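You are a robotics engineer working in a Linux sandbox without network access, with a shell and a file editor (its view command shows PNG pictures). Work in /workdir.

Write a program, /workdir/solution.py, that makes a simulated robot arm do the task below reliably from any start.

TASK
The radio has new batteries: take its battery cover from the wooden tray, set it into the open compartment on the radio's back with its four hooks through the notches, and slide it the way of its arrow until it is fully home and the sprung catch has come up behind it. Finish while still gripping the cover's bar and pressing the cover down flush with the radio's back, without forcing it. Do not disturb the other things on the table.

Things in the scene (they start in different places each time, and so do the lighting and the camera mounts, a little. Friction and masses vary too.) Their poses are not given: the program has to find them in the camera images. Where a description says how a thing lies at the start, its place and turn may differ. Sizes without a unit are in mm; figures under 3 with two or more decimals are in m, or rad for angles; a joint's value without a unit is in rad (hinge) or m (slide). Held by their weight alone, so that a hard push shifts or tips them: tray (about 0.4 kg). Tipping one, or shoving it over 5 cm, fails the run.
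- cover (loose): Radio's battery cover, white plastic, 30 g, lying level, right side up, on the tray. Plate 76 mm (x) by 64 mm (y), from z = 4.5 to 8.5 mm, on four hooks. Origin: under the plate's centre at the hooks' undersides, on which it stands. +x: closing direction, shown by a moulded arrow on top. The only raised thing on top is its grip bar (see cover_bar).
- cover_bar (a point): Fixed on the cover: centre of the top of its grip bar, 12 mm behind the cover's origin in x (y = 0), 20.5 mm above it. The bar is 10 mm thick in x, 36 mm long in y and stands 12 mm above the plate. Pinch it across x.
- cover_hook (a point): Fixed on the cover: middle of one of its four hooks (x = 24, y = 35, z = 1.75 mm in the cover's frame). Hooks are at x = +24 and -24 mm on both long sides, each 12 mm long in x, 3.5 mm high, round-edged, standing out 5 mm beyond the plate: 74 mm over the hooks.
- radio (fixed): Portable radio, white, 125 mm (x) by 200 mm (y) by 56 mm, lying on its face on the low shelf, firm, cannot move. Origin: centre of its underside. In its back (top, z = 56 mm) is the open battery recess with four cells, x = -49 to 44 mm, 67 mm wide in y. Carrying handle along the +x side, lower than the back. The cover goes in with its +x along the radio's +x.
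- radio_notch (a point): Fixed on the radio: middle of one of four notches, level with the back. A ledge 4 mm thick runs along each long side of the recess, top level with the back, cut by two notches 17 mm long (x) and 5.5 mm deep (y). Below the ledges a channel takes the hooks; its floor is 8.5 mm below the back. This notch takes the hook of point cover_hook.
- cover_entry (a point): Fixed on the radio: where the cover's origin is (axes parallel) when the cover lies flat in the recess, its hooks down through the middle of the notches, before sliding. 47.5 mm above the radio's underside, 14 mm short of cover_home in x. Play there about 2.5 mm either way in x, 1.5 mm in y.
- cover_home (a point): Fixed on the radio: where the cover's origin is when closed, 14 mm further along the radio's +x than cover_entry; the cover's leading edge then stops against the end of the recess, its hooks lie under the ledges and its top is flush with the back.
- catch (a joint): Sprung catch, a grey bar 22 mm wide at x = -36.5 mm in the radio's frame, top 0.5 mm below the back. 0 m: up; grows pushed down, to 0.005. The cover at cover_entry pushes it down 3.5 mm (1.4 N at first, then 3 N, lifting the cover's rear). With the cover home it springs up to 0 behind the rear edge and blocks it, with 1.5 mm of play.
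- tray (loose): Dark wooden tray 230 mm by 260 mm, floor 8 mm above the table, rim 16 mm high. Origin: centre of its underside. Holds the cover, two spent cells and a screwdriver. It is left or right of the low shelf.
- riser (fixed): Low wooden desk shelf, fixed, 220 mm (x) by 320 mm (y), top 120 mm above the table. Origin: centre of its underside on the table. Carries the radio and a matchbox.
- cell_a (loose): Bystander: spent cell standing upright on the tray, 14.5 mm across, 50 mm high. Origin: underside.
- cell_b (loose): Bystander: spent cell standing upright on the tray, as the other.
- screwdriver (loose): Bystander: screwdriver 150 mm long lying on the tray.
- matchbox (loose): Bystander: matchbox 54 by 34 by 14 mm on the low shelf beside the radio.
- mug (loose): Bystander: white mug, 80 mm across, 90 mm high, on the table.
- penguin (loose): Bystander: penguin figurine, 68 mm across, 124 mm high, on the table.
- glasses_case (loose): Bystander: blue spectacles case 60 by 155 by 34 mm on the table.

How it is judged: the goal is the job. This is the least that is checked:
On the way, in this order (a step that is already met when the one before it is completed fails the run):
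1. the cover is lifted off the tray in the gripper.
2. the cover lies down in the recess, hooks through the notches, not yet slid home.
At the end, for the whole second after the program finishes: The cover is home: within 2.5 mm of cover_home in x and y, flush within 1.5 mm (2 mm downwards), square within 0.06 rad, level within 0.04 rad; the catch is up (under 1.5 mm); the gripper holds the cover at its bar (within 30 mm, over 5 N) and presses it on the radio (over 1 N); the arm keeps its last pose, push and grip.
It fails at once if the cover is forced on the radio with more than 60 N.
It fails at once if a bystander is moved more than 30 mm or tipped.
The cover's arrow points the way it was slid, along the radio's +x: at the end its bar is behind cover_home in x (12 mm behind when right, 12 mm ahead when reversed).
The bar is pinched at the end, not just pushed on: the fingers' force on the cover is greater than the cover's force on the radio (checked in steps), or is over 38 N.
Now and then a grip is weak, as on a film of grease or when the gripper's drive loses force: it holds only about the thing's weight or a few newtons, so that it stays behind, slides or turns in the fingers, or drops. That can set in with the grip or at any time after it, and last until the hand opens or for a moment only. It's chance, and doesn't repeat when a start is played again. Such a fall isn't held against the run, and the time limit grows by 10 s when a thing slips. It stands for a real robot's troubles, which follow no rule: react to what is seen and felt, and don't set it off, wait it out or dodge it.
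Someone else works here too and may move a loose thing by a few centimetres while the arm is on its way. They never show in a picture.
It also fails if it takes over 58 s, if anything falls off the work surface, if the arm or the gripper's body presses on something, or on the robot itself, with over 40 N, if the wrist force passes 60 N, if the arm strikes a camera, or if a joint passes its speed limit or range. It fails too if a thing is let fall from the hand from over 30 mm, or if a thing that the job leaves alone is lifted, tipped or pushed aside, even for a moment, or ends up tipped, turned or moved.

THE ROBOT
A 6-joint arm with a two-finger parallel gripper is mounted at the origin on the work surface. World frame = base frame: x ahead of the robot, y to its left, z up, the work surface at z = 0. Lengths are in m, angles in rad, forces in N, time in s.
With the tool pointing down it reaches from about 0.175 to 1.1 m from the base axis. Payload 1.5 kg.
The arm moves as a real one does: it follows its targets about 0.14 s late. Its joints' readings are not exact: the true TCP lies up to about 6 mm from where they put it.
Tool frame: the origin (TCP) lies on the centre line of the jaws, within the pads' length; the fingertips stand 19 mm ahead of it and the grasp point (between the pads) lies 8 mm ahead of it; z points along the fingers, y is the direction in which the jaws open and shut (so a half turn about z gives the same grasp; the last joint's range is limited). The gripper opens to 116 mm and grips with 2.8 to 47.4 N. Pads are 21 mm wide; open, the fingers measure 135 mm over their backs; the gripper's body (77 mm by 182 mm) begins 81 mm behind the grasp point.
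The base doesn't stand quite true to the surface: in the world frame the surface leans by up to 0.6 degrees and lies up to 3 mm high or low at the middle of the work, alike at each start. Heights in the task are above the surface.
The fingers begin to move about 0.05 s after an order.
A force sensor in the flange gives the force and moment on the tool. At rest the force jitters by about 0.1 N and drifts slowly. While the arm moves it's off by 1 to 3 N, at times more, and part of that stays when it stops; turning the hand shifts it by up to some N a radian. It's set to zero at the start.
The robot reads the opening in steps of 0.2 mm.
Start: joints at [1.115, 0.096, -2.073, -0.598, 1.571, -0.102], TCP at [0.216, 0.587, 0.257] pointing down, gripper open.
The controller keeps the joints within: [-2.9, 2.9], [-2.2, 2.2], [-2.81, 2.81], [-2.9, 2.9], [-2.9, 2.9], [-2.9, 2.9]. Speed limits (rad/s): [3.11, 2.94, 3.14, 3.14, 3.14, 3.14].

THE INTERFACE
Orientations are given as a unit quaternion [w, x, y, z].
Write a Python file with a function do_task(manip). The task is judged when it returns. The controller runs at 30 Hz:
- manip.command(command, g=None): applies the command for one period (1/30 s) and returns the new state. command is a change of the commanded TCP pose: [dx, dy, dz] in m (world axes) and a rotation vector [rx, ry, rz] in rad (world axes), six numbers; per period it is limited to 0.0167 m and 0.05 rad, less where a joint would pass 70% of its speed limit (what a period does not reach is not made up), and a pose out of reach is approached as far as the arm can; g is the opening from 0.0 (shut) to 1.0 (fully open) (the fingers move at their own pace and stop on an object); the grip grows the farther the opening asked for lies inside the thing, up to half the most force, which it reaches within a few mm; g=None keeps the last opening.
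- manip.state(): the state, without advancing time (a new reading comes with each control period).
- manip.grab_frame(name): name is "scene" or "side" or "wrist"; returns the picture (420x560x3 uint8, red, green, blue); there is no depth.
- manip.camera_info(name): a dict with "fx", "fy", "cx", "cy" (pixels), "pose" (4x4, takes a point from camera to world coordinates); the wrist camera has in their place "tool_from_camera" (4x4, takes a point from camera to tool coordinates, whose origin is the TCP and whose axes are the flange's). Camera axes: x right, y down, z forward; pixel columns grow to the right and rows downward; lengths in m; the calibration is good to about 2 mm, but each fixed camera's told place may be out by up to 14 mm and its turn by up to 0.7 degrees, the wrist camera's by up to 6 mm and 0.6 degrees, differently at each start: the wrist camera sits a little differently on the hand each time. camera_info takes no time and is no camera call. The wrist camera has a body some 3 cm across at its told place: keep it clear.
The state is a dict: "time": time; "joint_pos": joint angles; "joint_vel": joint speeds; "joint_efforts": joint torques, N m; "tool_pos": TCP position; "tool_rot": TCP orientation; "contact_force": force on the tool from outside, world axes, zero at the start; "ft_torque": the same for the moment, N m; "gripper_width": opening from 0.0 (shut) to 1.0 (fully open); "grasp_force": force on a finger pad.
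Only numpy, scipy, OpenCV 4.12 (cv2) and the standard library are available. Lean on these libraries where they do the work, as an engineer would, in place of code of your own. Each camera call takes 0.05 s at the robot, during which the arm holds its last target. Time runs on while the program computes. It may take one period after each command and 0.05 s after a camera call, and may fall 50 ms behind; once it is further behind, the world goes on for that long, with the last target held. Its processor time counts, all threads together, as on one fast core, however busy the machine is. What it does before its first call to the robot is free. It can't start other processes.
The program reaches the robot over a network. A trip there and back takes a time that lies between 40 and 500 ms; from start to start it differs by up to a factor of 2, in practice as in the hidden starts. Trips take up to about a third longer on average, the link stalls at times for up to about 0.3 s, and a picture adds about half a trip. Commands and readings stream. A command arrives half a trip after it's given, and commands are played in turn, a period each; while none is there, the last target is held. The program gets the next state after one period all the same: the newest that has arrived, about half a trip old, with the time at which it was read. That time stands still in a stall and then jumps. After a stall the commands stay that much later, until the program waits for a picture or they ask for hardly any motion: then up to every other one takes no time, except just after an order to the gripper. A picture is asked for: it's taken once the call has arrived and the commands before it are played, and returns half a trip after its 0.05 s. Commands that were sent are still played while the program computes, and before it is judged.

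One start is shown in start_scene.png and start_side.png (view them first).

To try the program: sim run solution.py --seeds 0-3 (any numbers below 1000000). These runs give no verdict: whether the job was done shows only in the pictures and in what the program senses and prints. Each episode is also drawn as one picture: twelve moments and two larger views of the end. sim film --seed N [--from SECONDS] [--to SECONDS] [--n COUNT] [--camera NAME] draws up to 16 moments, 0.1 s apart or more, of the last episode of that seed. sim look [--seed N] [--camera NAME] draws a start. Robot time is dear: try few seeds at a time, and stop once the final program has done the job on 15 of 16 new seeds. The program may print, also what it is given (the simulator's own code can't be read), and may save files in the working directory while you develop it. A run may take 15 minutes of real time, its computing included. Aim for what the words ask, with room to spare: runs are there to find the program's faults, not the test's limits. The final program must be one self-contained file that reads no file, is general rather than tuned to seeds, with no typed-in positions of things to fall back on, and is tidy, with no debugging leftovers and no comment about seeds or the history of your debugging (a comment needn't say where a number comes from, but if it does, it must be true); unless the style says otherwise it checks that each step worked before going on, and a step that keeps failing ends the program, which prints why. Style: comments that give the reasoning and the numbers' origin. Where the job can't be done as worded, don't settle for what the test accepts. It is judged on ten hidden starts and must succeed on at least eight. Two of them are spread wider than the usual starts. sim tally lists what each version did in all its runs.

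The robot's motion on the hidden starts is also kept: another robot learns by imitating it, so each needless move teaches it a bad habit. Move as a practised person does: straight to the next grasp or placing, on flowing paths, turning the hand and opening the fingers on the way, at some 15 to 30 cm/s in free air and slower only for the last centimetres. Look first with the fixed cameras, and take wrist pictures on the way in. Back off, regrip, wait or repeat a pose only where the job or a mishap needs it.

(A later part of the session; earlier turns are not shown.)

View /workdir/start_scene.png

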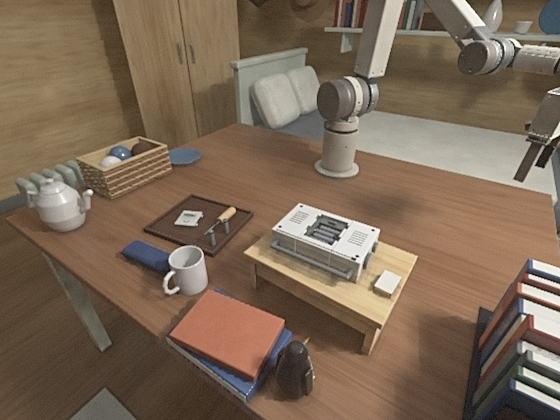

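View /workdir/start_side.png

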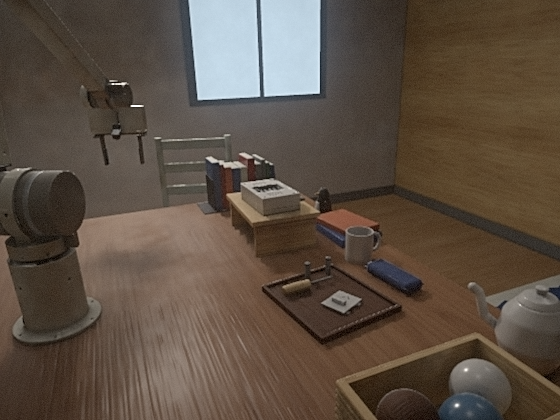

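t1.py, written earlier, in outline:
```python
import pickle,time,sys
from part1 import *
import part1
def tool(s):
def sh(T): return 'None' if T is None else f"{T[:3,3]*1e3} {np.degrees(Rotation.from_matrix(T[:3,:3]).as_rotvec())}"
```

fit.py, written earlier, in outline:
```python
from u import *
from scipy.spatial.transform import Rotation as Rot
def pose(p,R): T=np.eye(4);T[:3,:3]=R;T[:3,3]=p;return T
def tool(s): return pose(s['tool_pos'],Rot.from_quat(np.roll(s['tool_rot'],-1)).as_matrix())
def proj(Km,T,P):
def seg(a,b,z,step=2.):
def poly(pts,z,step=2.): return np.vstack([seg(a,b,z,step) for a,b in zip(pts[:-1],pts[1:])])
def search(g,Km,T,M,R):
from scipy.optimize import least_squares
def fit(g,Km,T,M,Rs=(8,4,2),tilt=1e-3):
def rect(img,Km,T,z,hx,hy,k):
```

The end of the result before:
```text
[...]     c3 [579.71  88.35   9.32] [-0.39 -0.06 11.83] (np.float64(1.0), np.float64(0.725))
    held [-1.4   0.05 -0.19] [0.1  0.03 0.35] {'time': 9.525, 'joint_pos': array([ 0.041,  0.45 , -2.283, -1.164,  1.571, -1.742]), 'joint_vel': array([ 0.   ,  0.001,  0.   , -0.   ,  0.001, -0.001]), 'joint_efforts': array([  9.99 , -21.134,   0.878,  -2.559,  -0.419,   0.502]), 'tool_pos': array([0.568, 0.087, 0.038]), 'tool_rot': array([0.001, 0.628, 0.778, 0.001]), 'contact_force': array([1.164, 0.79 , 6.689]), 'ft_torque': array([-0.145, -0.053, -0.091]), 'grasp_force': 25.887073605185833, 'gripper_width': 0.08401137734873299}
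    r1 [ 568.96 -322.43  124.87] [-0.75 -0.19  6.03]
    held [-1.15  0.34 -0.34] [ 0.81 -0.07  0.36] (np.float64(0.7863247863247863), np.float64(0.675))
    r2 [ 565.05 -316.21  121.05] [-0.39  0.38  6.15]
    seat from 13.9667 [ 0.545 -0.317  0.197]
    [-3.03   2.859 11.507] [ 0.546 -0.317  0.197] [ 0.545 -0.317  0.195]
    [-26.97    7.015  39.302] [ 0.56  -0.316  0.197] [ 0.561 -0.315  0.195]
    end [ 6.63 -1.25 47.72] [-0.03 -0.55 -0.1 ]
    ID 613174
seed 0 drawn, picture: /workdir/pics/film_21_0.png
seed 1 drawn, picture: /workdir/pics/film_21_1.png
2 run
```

```bash
cd /workdir; ls d; python3 -c "import matplotlib; print('mpl')"; cat > pl.py <<'E'
import pickle,sys,numpy as np
np.set_printoptions(precision=2,suppress=True,linewidth=200)
pics,log,info=pickle.load(open(f'd/r_{sys.argv[1]}.pkl','rb'))
a,b,k=float(sys.argv[2]),float(sys.argv[3]),int(sys.argv[4])
for p,c,g,s in log[::k]:
    if a<=s['time']<=b: print(f"{s['time']:.2f}",p*1e3,s['tool_pos']*1e3,s['contact_force'],s['ft_torque'],round(s['grasp_force'],1),round(s['gripper_width']*116,1))
E
python3 pl.py 613174 6 9.6 2; echo; python3 pl.py 613174 13.3 22 3
python3 -c "
import pickle,cv2,numpy as np
pics=pickle.load(open('d/r_613174.pkl','rb'))[0]
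cv2.imwrite('m.png',cv2.resize(np.vstack([np.hstack([p[1] for p in pics[4:7]]),np.hstack([p[1] for p in pics[7:10]])]),None,fx=1.3,fy=1.3,interpolation=cv2.INTER_CUBIC)[:,:,::-1])"
```

View /workdir/m.png

View /workdir/pics/film_21_0.png

```text
T0.npy
a0.pkl
a1.pkl
a10.pkl
a11.pkl
a12.pkl
a13.pkl
a14.pkl
a15.pkl
a2.pkl
a3.pkl
a4.pkl
a5.pkl
a6.pkl
a7.pkl
a8.pkl
a9.pkl
p0.pkl
p1.pkl
p9.pkl
r_613174.pkl
6.04 [567.31  86.3   39.98] [571.66  86.14  56.24] [1.75 1.41 0.68] [ 0.01 -0.   -0.03] 0.0 32.0
6.10 [566.96  86.36  38.58] [570.24  86.37  51.62] [1.29 2.18 0.36] [-0.    0.01 -0.03] 0.0 32.0
6.17 [566.87  86.38  38.2 ] [568.49  86.66  45.97] [1.07 1.82 0.08] [-0.   -0.   -0.02] 0.0 32.0
6.23 [566.86  86.38  38.18] [567.41  86.83  42.46] [ 1.23  2.43 -0.19] [ 0.01  0.02 -0.01] 0.0 32.0
6.31 [566.86  86.38  38.18] [566.62  86.97  39.63] [ 1.38  1.85 -0.13] [ 0.01  0.01 -0.02] 0.0 32.0
6.38 [566.86  86.38  38.18] [566.51  87.05  38.7 ] [ 0.95  2.13 -0.02] [ 0.    0.01 -0.01] 0.0 32.0
6.44 [566.86  86.38  38.18] [566.78  87.07  38.74] [1.38 2.05 0.03] [ 0.01  0.   -0.01] 0.0 32.0
6.51 [566.86  86.38  38.18] [566.95  86.97  38.87] [1.66 1.8  0.24] [ 0.01 -0.01 -0.03] 0.0 32.0
6.58 [566.86  86.38  37.98] [566.99  86.92  38.9 ] [1.16 2.05 0.3 ] [-0.01 -0.01 -0.03] 0.0 32.0
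6.64 [566.86  86.38  37.78] [567.    86.88  38.91] [1.31 1.88 0.14] [-0.01  0.02 -0.03] 0.0 32.0
6.71 [566.86  86.38  37.58] [567.03  86.86  38.93] [1.25 1.95 0.21] [ 0.01  0.01 -0.02] 0.0 32.0
6.78 [566.86  86.38  37.38] [567.09  86.85  38.97] [1.48 1.92 0.17] [ 0.01 -0.   -0.02] 0.0 32.0
6.83 [566.86  86.38  37.18] [567.17  86.83  39.04] [ 1.39  1.89 -0.08] [ 0.01 -0.01 -0.03] 0.0 32.0
6.91 [566.86  86.38  36.98] [567.29  86.83  39.11] [1.39 1.89 0.31] [ 0.01 -0.   -0.02] 0.0 32.0
6.97 [566.86  86.38  36.78] [567.21  86.82  38.79] [1.18 1.99 0.26] [ 0.01 -0.01 -0.02] 0.0 32.0
7.04 [566.86  86.38  36.58] [567.08  86.8   38.34] [1.64 2.03 0.02] [ 0.   -0.01 -0.03] 0.0 32.0
7.10 [566.86  86.38  36.38] [566.99  86.8   37.99] [1.48 1.77 0.06] [ 0.02 -0.   -0.03] 0.0 32.0
7.17 [566.86  86.38  36.18] [567.06  86.8   37.78] [0.55 1.92 2.73] [-0.    0.14 -0.02] 1.3 32.0
7.24 [566.86  86.38  35.98] [567.19  86.8   37.74] [0.15 1.71 4.03] [ 0.    0.21 -0.01] 2.1 32.0
7.30 [566.86  86.38  35.88] [567.28  86.81  37.7 ] [-0.61  1.56  5.61] [-0.    0.31 -0.  ] 2.9 32.0
7.38 [566.86  86.38  35.88] [567.41  86.82  37.65] [-0.98  1.78  7.48] [-0.    0.35 -0.01] 3.6 32.0
7.44 [566.86  86.38  35.88] [567.53  86.82  37.62] [-1.59  1.54  9.08] [ 0.    0.45 -0.03] 4.4 32.0
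7.51 [566.86  86.38  35.88] [567.61  86.83  37.59] [-2.05  1.47 10.11] [-0.    0.54 -0.01] 5.0 32.0
7.58 [566.86  86.38  35.88] [567.66  86.82  37.58] [-1.31  1.57  9.62] [-0.01  0.47 -0.  ] 4.7 32.0
7.64 [566.86  86.38  35.88] [567.66  86.82  37.59] [-1.58  1.51  9.77] [-0.01  0.48 -0.  ] 4.8 32.0
7.71 [566.86  86.38  35.88] [567.67  86.83  37.59] [-1.43  1.8   9.79] [ 0.01  0.5  -0.  ] 4.8 32.0
7.78 [566.83  86.42  35.95] [567.66  86.84  37.59] [-1.45  1.75  9.7 ] [-0.01  0.49 -0.01] 4.8 32.0
7.84 [566.73  86.52  36.16] [567.66  86.82  37.59] [-1.58  1.77  9.73] [-0.01  0.48  0.  ] 4.8 32.0
7.91 [566.59  86.67  36.45] [567.68  86.81  37.59] [-1.3   1.6   9.63] [ 0.01  0.49 -0.  ] 4.8 32.0
7.97 [566.47  86.8   36.71] [567.68  86.82  37.6 ] [-1.41  1.61  9.63] [-0.    0.5  -0.01] 4.8 32.0
8.04 [566.41  86.86  36.85] [567.68  86.82  37.6 ] [-1.59  1.36  9.86] [ 0.01  0.48 -0.01] 4.8 32.0
8.11 [566.4   86.88  36.87] [567.67  86.82  37.59] [-1.49  1.55  9.61] [ 0.    0.48 -0.  ] 4.8 32.0
8.18 [566.4   86.88  36.87] [567.67  86.82  37.59] [-1.61  1.85  9.9 ] [ 0.   0.5 -0. ] 4.8 32.0
8.24 [566.4   86.88  36.87] [567.66  86.83  37.58] [-1.68  1.53  9.83] [-0.    0.49 -0.02] 4.8 32.0
8.31 [566.4   86.88  36.87] [567.8   86.84  37.67] [2.24 2.05 4.67] [ 0.06 -0.34 -0.03] 2.2 29.9
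8.38 [566.4   86.88  36.87] [567.83  86.83  37.68] [2.3  1.96 4.16] [ 0.06 -0.31 -0.02] 1.9 22.9
8.43 [566.4   86.88  36.87] [567.74  86.96  37.64] [-0.13  1.38  6.16] [-0.12  0.3  -0.03] 5.0 15.7
8.51 [566.4   86.88  36.87] [567.65  87.23  37.64] [1.11 1.09 6.94] [-0.09 -0.02 -0.07] 25.9 9.7
8.57 [566.4   86.88  36.87] [567.64  87.26  37.64] [1.12 0.8  6.69] [-0.13 -0.03 -0.09] 25.9 9.7
8.64 [566.4   86.88  36.87] [567.63  87.25  37.63] [1.19 0.9  6.82] [-0.14 -0.04 -0.08] 25.9 9.7
8.71 [566.4   86.88  36.87] [567.63  87.24  37.63] [1.26 0.81 6.69] [-0.14 -0.05 -0.09] 25.9 9.7
8.77 [566.4   86.88  36.87] [567.63  87.24  37.62] [1.42 0.74 6.88] [-0.14 -0.03 -0.1 ] 25.9 9.7
8.84 [566.4   86.88  36.87] [567.63  87.25  37.63] [1.31 1.01 6.85] [-0.15 -0.04 -0.1 ] 25.9 9.7
8.91 [566.4   86.88  36.87] [567.63  87.24  37.63] [1.26 0.91 6.57] [-0.15 -0.03 -0.08] 25.9 9.7
8.97 [566.4   86.88  36.87] [567.63  87.25  37.63] [1.06 1.03 6.62] [-0.15 -0.05 -0.09] 25.9 9.7
9.04 [566.4   86.88  36.87] [567.63  87.24  37.63] [1.17 0.96 6.71] [-0.14 -0.04 -0.09] 25.9 9.7
9.11 [566.4   86.88  36.87] [567.63  87.24  37.63] [1.39 0.77 6.72] [-0.14 -0.05 -0.09] 25.9 9.7
9.18 [566.4   86.88  36.87] [567.63  87.24  37.63] [1.4  0.87 6.77] [-0.14 -0.05 -0.09] 25.9 9.7
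9.24 [566.4   86.88  36.87] [567.62  87.24  37.63] [1.06 1.14 6.67] [-0.15 -0.06 -0.08] 25.9 9.7
9.31 [566.4   86.88  36.87] [567.63  87.24  37.63] [1.26 1.06 6.72] [-0.16 -0.04 -0.08] 25.9 9.7
9.59 [566.4   86.87  37.34] [567.63  87.25  37.63] [1.29 0.93 6.75] [-0.14 -0.04 -0.08] 25.9 9.7

13.37 [ 547.62 -323.48  219.86] [ 548.08 -323.43  220.75] [1.57 1.5  0.16] [ 0.   -0.01 -0.02] 24.6 9.7
13.46 [ 547.41 -322.97  218.9 ] [ 548.08 -323.43  220.75] [ 1.53  1.6  -0.02] [ 0.02 -0.   -0.02] 24.6 9.7
13.57 [ 546.81 -321.51  216.14] [ 547.95 -323.35  220.59] [1.39 1.36 0.19] [ 0.   -0.   -0.02] 24.6 9.7
13.67 [ 545.94 -319.4   212.17] [ 547.54 -323.04  219.92] [1.7  1.44 0.04] [-0.01  0.   -0.  ] 24.6 9.7
13.77 [ 545.21 -317.65  208.85] [ 546.92 -322.57  218.76] [ 1.7   1.53 -0.18] [-0.   -0.01 -0.02] 24.6 9.7
13.87 [ 544.88 -316.85  207.34] [ 545.74 -321.72  216.09] [ 1.77  1.67 -0.15] [-0.01  0.   -0.01] 24.6 9.7
13.97 [ 544.83 -316.72  207.11] [ 544.1  -320.47  211.81] [ 0.85  1.41 -0.3 ] [-0.02  0.01 -0.  ] 24.6 9.7
14.07 [ 544.83 -316.72  206.66] [ 543.48 -318.8   208.7 ] [1.1  1.17 0.08] [ 0.01  0.02 -0.01] 24.6 9.7
14.17 [ 544.83 -316.72  206.21] [ 543.95 -317.7   207.84] [1.51 1.32 0.31] [-0.   -0.   -0.02] 24.6 9.7
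14.27 [ 544.83 -316.72  205.76] [ 544.6  -317.18  207.8 ] [ 1.32  1.3  -0.02] [ 0.   -0.01 -0.02] 24.6 9.7
14.37 [ 544.83 -316.72  205.31] [ 544.96 -316.92  207.55] [ 0.99  1.41 -0.16] [ 0.   -0.   -0.01] 24.6 9.7
14.47 [ 544.83 -316.72  204.86] [ 545.19 -316.82  207.22] [ 0.91  1.66 -0.35] [ 0.   -0.   -0.01] 24.6 9.7
14.57 [ 544.83 -316.72  204.41] [ 545.12 -316.53  206.52] [ 0.76  1.42 -0.17] [-0. -0. -0.] 24.6 9.7
14.66 [ 544.83 -316.72  203.96] [ 544.87 -316.26  205.73] [ 1.22  1.56 -0.27] [ 0.    0.   -0.01] 24.6 9.7
14.77 [ 544.83 -316.72  203.51] [ 544.9  -316.27  205.26] [ 1.43  1.57 -0.06] [-0.   -0.01 -0.02] 24.6 9.7
14.87 [ 544.83 -316.72  203.06] [ 544.99 -316.32  204.92] [ 1.05  1.51 -0.15] [ 0.    0.01 -0.01] 24.6 9.7
14.97 [ 544.83 -316.72  202.61] [ 545.02 -316.33  204.49] [ 1.12  1.54 -0.06] [ 0.01  0.02 -0.02] 24.6 9.7
15.07 [ 544.83 -316.72  202.16] [ 545.04 -316.31  204.05] [1.19 1.54 0.1 ] [ 0.01 -0.   -0.01] 24.6 9.7
15.17 [ 544.83 -316.72  201.71] [ 545.02 -316.31  203.58] [1.   1.33 0.01] [ 0.01  0.01 -0.02] 24.6 9.7
15.27 [ 544.83 -316.72  201.26] [ 545.03 -316.31  203.13] [0.97 1.64 0.02] [-0.01  0.01 -0.01] 24.6 9.7
15.36 [ 544.83 -316.72  200.81] [ 545.04 -316.31  202.73] [ 1.25  1.35 -0.14] [-0.01 -0.01 -0.01] 24.6 9.7
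15.47 [ 544.83 -316.72  200.36] [ 545.03 -316.31  202.24] [ 1.35  1.22 -0.03] [-0.    0.01 -0.02] 24.6 9.7
15.57 [ 544.83 -316.72  199.91] [ 545.03 -316.3   201.8 ] [ 1.14  1.38 -0.27] [ 0.    0.   -0.02] 24.6 9.7
15.66 [ 544.83 -316.72  199.46] [ 545.04 -316.31  201.38] [ 1.2   1.45 -0.17] [-0.    0.   -0.02] 24.6 9.7
15.77 [ 544.83 -316.72  199.01] [ 545.08 -316.34  200.95] [1.03 1.9  1.04] [ 0.06  0.08 -0.02] 24.9 9.7
15.87 [ 544.83 -316.72  198.56] [ 545.22 -316.44  200.73] [0.77 1.46 1.16] [ 0.07  0.09 -0.02] 24.9 9.7
15.96 [ 544.83 -316.72  198.11] [ 545.22 -316.44  200.34] [0.59 1.67 1.57] [ 0.05  0.07 -0.02] 24.9 9.7
16.06 [ 544.83 -316.72  197.66] [ 545.22 -316.44  199.87] [0.93 1.34 1.38] [ 0.03  0.06 -0.02] 25.0 9.7
16.17 [ 544.83 -316.72  197.21] [ 545.22 -316.44  199.35] [1.07 1.63 2.07] [ 0.03  0.04 -0.01] 25.0 9.7
16.27 [ 544.83 -316.72  196.76] [ 545.22 -316.44  198.89] [0.86 1.66 2.18] [ 0.02  0.03 -0.01] 25.1 9.7
16.37 [ 544.83 -316.72  196.31] [ 545.22 -316.43  198.44] [0.98 1.33 2.4 ] [ 0.02  0.02 -0.03] 25.1 9.7
16.47 [ 544.83 -316.72  195.86] [ 545.21 -316.43  197.98] [1.22 1.45 2.56] [ 0.    0.01 -0.01] 25.2 9.7
16.56 [ 544.83 -316.72  195.41] [ 545.21 -316.43  197.58] [1.15 1.51 2.63] [ 0.02  0.03 -0.01] 25.3 9.7
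16.67 [ 544.83 -316.72  194.96] [ 545.38 -316.53  197.41] [-0.3   2.98  6.62] [ 0.28  0.39 -0.05] 26.2 9.7
16.77 [ 544.83 -316.72  194.66] [ 545.59 -316.7   197.38] [-0.86  3.17  8.29] [ 0.36  0.49 -0.04] 26.4 9.7
16.87 [ 544.83 -316.72  194.66] [ 545.83 -316.88  197.34] [-0.78  3.48  9.89] [ 0.41  0.57 -0.04] 26.5 9.7
16.97 [ 544.83 -316.72  194.66] [ 546.02 -317.01  197.32] [-1.64  4.   11.64] [ 0.54  0.72 -0.05] 26.6 9.7
17.07 [ 544.83 -316.72  194.66] [ 546.06 -317.03  197.32] [-1.87  3.99 11.46] [ 0.54  0.73 -0.05] 26.5 9.7
17.38 [ 545.08 -316.7   194.66] [ 546.07 -317.03  197.31] [-1.75  4.48 11.59] [ 0.55  0.73 -0.05] 26.5 9.7
17.48 [ 545.83 -316.62  194.65] [ 546.06 -317.04  197.32] [-1.83  4.23 11.66] [ 0.54  0.74 -0.05] 26.5 9.7
17.58 [ 546.57 -316.54  194.65] [ 546.05 -317.04  197.31] [-1.47  4.05 11.68] [ 0.54  0.73 -0.05] 26.5 9.7
17.68 [ 547.32 -316.46  194.64] [ 546.32 -317.09  197.26] [-4.34  2.22 16.24] [ 0.14  1.23 -0.03] 27.1 9.7
17.78 [ 548.06 -316.38  194.64] [ 546.74 -317.08  197.21] [-4.25  1.46 20.23] [-0.08  1.37  0.  ] 27.8 9.7
17.88 [ 548.81 -316.3   194.63] [ 547.09 -317.03  197.17] [-6.32  0.95 25.4 ] [-0.12  1.82  0.02] 28.6 9.7
17.98 [ 549.56 -316.22  194.63] [ 547.57 -316.96  197.17] [-6.07  0.68 24.22] [-0.17  1.68  0.  ] 28.6 9.7
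18.07 [ 550.3  -316.14  194.62] [ 548.24 -316.9   197.18] [-6.07  1.37 25.1 ] [-0.05  1.77 -0.  ] 28.6 9.7
18.18 [ 551.05 -316.06  194.62] [ 549.11 -316.82  197.18] [-5.99  0.96 24.67] [-0.08  1.73 -0.01] 28.5 9.7
18.28 [ 551.79 -315.97  194.61] [ 549.87 -316.75  197.16] [-6.24  0.92 24.87] [-0.06  1.78  0.  ] 28.6 9.7
18.38 [ 552.54 -315.89  194.61] [ 550.65 -316.69  197.18] [-6.19  1.24 24.55] [-0.05  1.76  0.01] 28.5 9.7
18.48 [ 553.28 -315.81  194.6 ] [ 551.42 -316.61  197.18] [-6.04  0.86 24.07] [-0.06  1.73  0.  ] 28.5 9.7
18.58 [ 554.03 -315.73  194.6 ] [ 552.21 -316.54  197.18] [-5.37  0.77 23.44] [-0.09  1.62  0.01] 28.4 9.7
18.68 [ 554.78 -315.65  194.59] [ 552.9  -316.48  197.18] [-6.25  0.76 23.55] [-0.05  1.8  -0.  ] 28.5 9.7
18.77 [ 555.52 -315.57  194.59] [ 553.68 -316.42  197.18] [-5.85  0.71 23.11] [-0.09  1.67 -0.01] 28.5 9.7
18.88 [ 556.27 -315.49  194.58] [ 554.55 -316.32  197.19] [-5.09  0.77 22.8 ] [-0.05  1.58 -0.  ] 28.4 9.7
18.98 [ 557.01 -315.41  194.57] [ 555.4  -316.22  197.2 ] [-3.87  0.61 21.63] [-0.09  1.28  0.01] 28.4 9.7
19.08 [ 557.76 -315.33  194.57] [ 556.25 -316.09  197.19] [-3.06  0.55 21.18] [-0.05  1.14  0.01] 28.4 9.7
19.18 [ 558.5  -315.25  194.56] [ 557.06 -315.98  197.18] [-4.21  0.71 21.77] [-0.01  1.31 -0.01] 28.4 9.7
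19.28 [ 559.25 -315.17  194.56] [ 557.83 -315.91  197.19] [-3.29  1.06 21.02] [ 0.01  1.19 -0.  ] 28.3 9.7
19.38 [ 559.99 -315.09  194.55] [ 558.42 -315.89  197.19] [-5.56  1.03 22.79] [ 0.05  1.69 -0.01] 28.5 9.7
19.48 [ 560.74 -315.01  194.55] [ 559.17 -315.86  197.16] [-5.51  0.68 22.24] [0.05 1.7  0.01] 28.5 9.7
19.58 [ 561.49 -314.93  194.54] [ 559.71 -315.85  197.14] [-15.67   5.91  31.53] [ 1.1   3.84 -0.  ] 29.6 9.7
19.68 [ 561.49 -314.93  194.54] [ 559.74 -315.85  197.12] [-18.97   5.75  33.55] [1.06 4.43 0.05] 30.0 9.7
19.78 [ 561.49 -314.93  194.54] [ 559.78 -315.88  197.08] [-24.91   7.76  39.08] [1.57 5.69 0.05] 31.1 9.7
19.88 [ 561.49 -314.93  194.54] [ 559.82 -315.88  197.1 ] [-24.66   7.96  38.9 ] [1.56 5.71 0.01] 31.1 9.7
19.98 [ 561.49 -314.93  194.54] [ 559.82 -315.88  197.08] [-25.77   8.45  39.62] [1.67 5.89 0.02] 31.2 9.7
20.07 [ 561.49 -314.93  194.54] [ 559.82 -315.88  197.08] [-25.8    8.1   39.46] [1.65 5.91 0.02] 31.2 9.7
20.18 [ 561.49 -314.93  194.54] [ 559.82 -315.88  197.09] [-26.     8.43  39.59] [1.66 5.91 0.02] 31.2 9.7
Traceback (most recent call last):
  File "<string>", line 1, in <module>
    import matplotlib; print('mpl')
    ^^^^^^^^^^^^^^^^^
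ModuleNotFoundError: No module named 'matplotlib'
```

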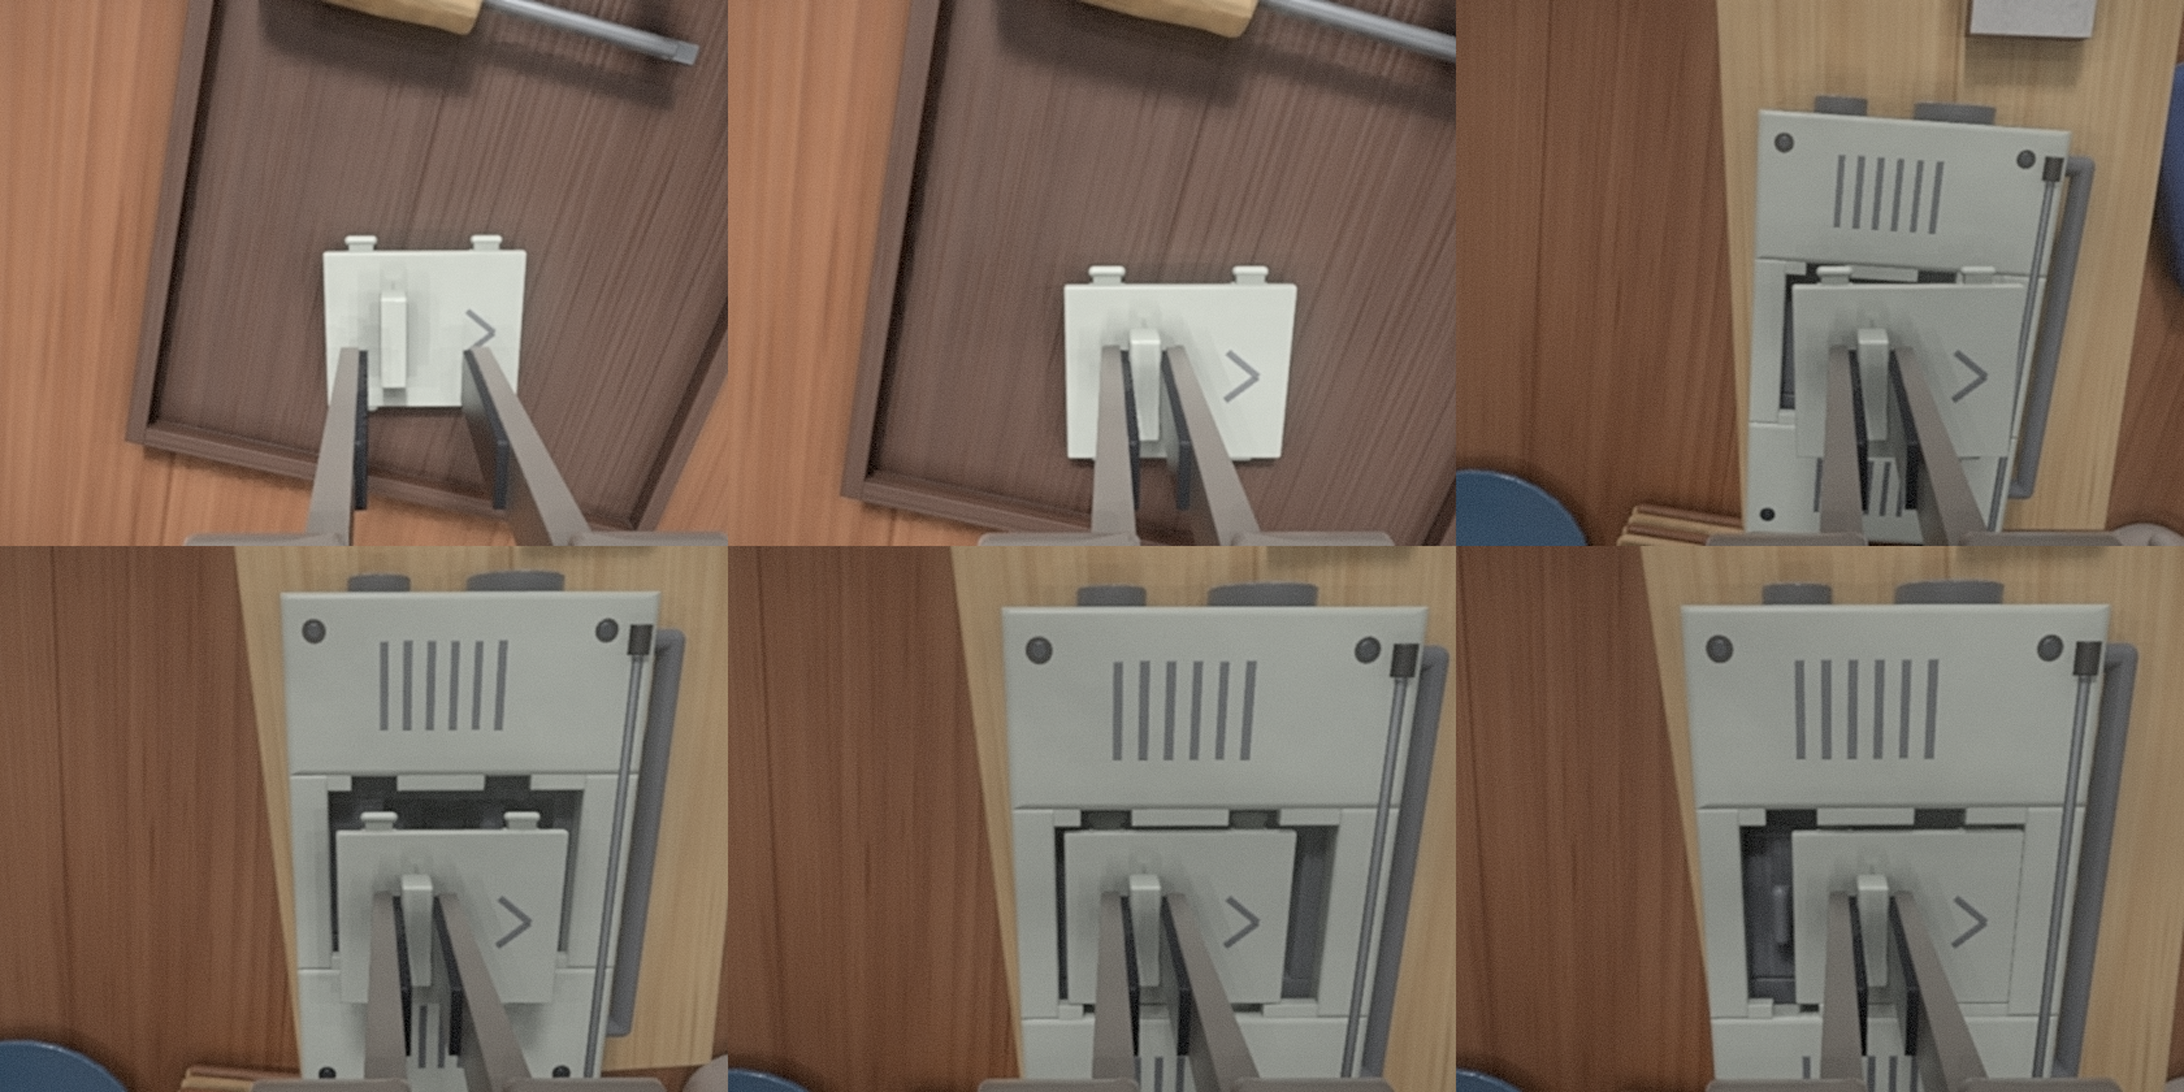

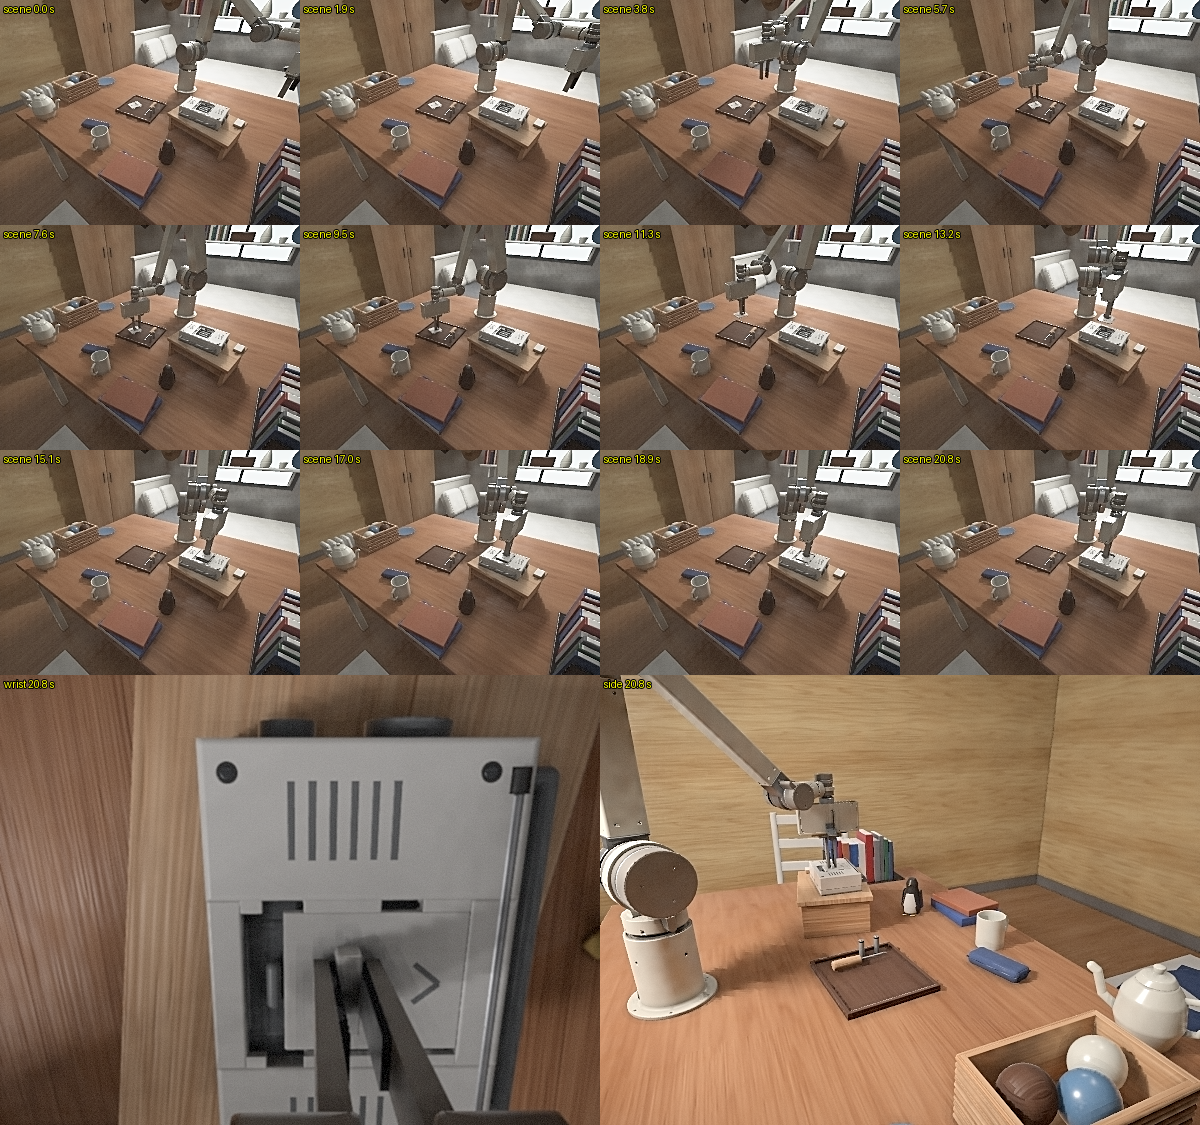

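```bash
cd /workdir; cat > an.py <<'E'
from t1 import *
from fit import rect
pics,log,info=pickle.load(open(f'd/r_{sys.argv[1]}.pkl','rb'));info=info['wrist'];TC=info['tool_from_camera']
t=tool(pics[2][2]);v=View(pics[2][1],info,t@TC);C=calibrate_mount(v,t,.1159)
def V(i):
    t=tool(pics[i][2]);v=View(pics[i][1],info,t@C)
    for sd in(1,-1):v.hide(t,finger_corners(pics[i][2]['gripper_width']*.116,sd))
    return v,t
v,t=V(5);c=v.fit(pose((.57971,.08835,.00932),(0,0,np.radians(11.83))),plate_edges,(3,2,2),ANY);held=inv(t)@c;print(sh(c))
o=[rect(pics[5][1],v.K,inv(v.camera)@c,8.5,45,45,10)]
cv2.polylines(o[0],[np.int32([((x+45)*10,(45-y)*10) for x,y in ARROW])],True,(255,0,0))
r=pose((.565,-.3162,.121),(0,0,np.radians(6.15)))
for i in (7,8,9):
    v,t=V(i); c=v.fit(t@held,cover_edges,(2,2),ANY);v.hide(t@held,COVER_CORNERS); r=v.fit(v.fit(r,radio_edges,(5,3),LEVEL),radio_edges,(2,2),ANY);print(sh(r),'|',sh(inv(r)@t@held),'|',sh(inv(r)@c),t[:3,3]*1e3)
    if i==8:o.append(rect(pics[i][1],v.K,inv(v.camera)@r@pose((-.005,0,0)),56,50,45,10))
cv2.imwrite('m.png',np.hstack(o)[:,:,::-1])
E
python3 an.py 613174
```

View /workdir/m.png

```text
[579.714  88.371   9.313] [-0.383  0.007 11.811]
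[ 565.044 -316.218  121.   ] [-0.397  0.394  6.133] | [-6.172 -7.196 71.305] [ 0.032 -0.249 -0.12 ] | [-6.231 -7.027 71.235] [ 0.33   0.347 -0.108] [ 548.06  -323.423  220.732]
[ 565.016 -315.877  120.987] [-0.294  0.425  6.176] | [-7.193 -0.797 47.99 ] [-0.272 -0.571 -0.05 ] | [-7.134 -0.79  47.405] [ 0.49  -0.67   0.099] [ 546.058 -317.031  197.305]
[ 565.139 -316.069  121.089] [-0.458  0.299  6.12 ] | [ 6.621 -1.228 47.751] [-0.409 -0.474 -0.106] | [ 6.479 -1.562 46.306] [ 0.023 -0.012 -0.015] [ 559.82  -315.87   197.069]
```

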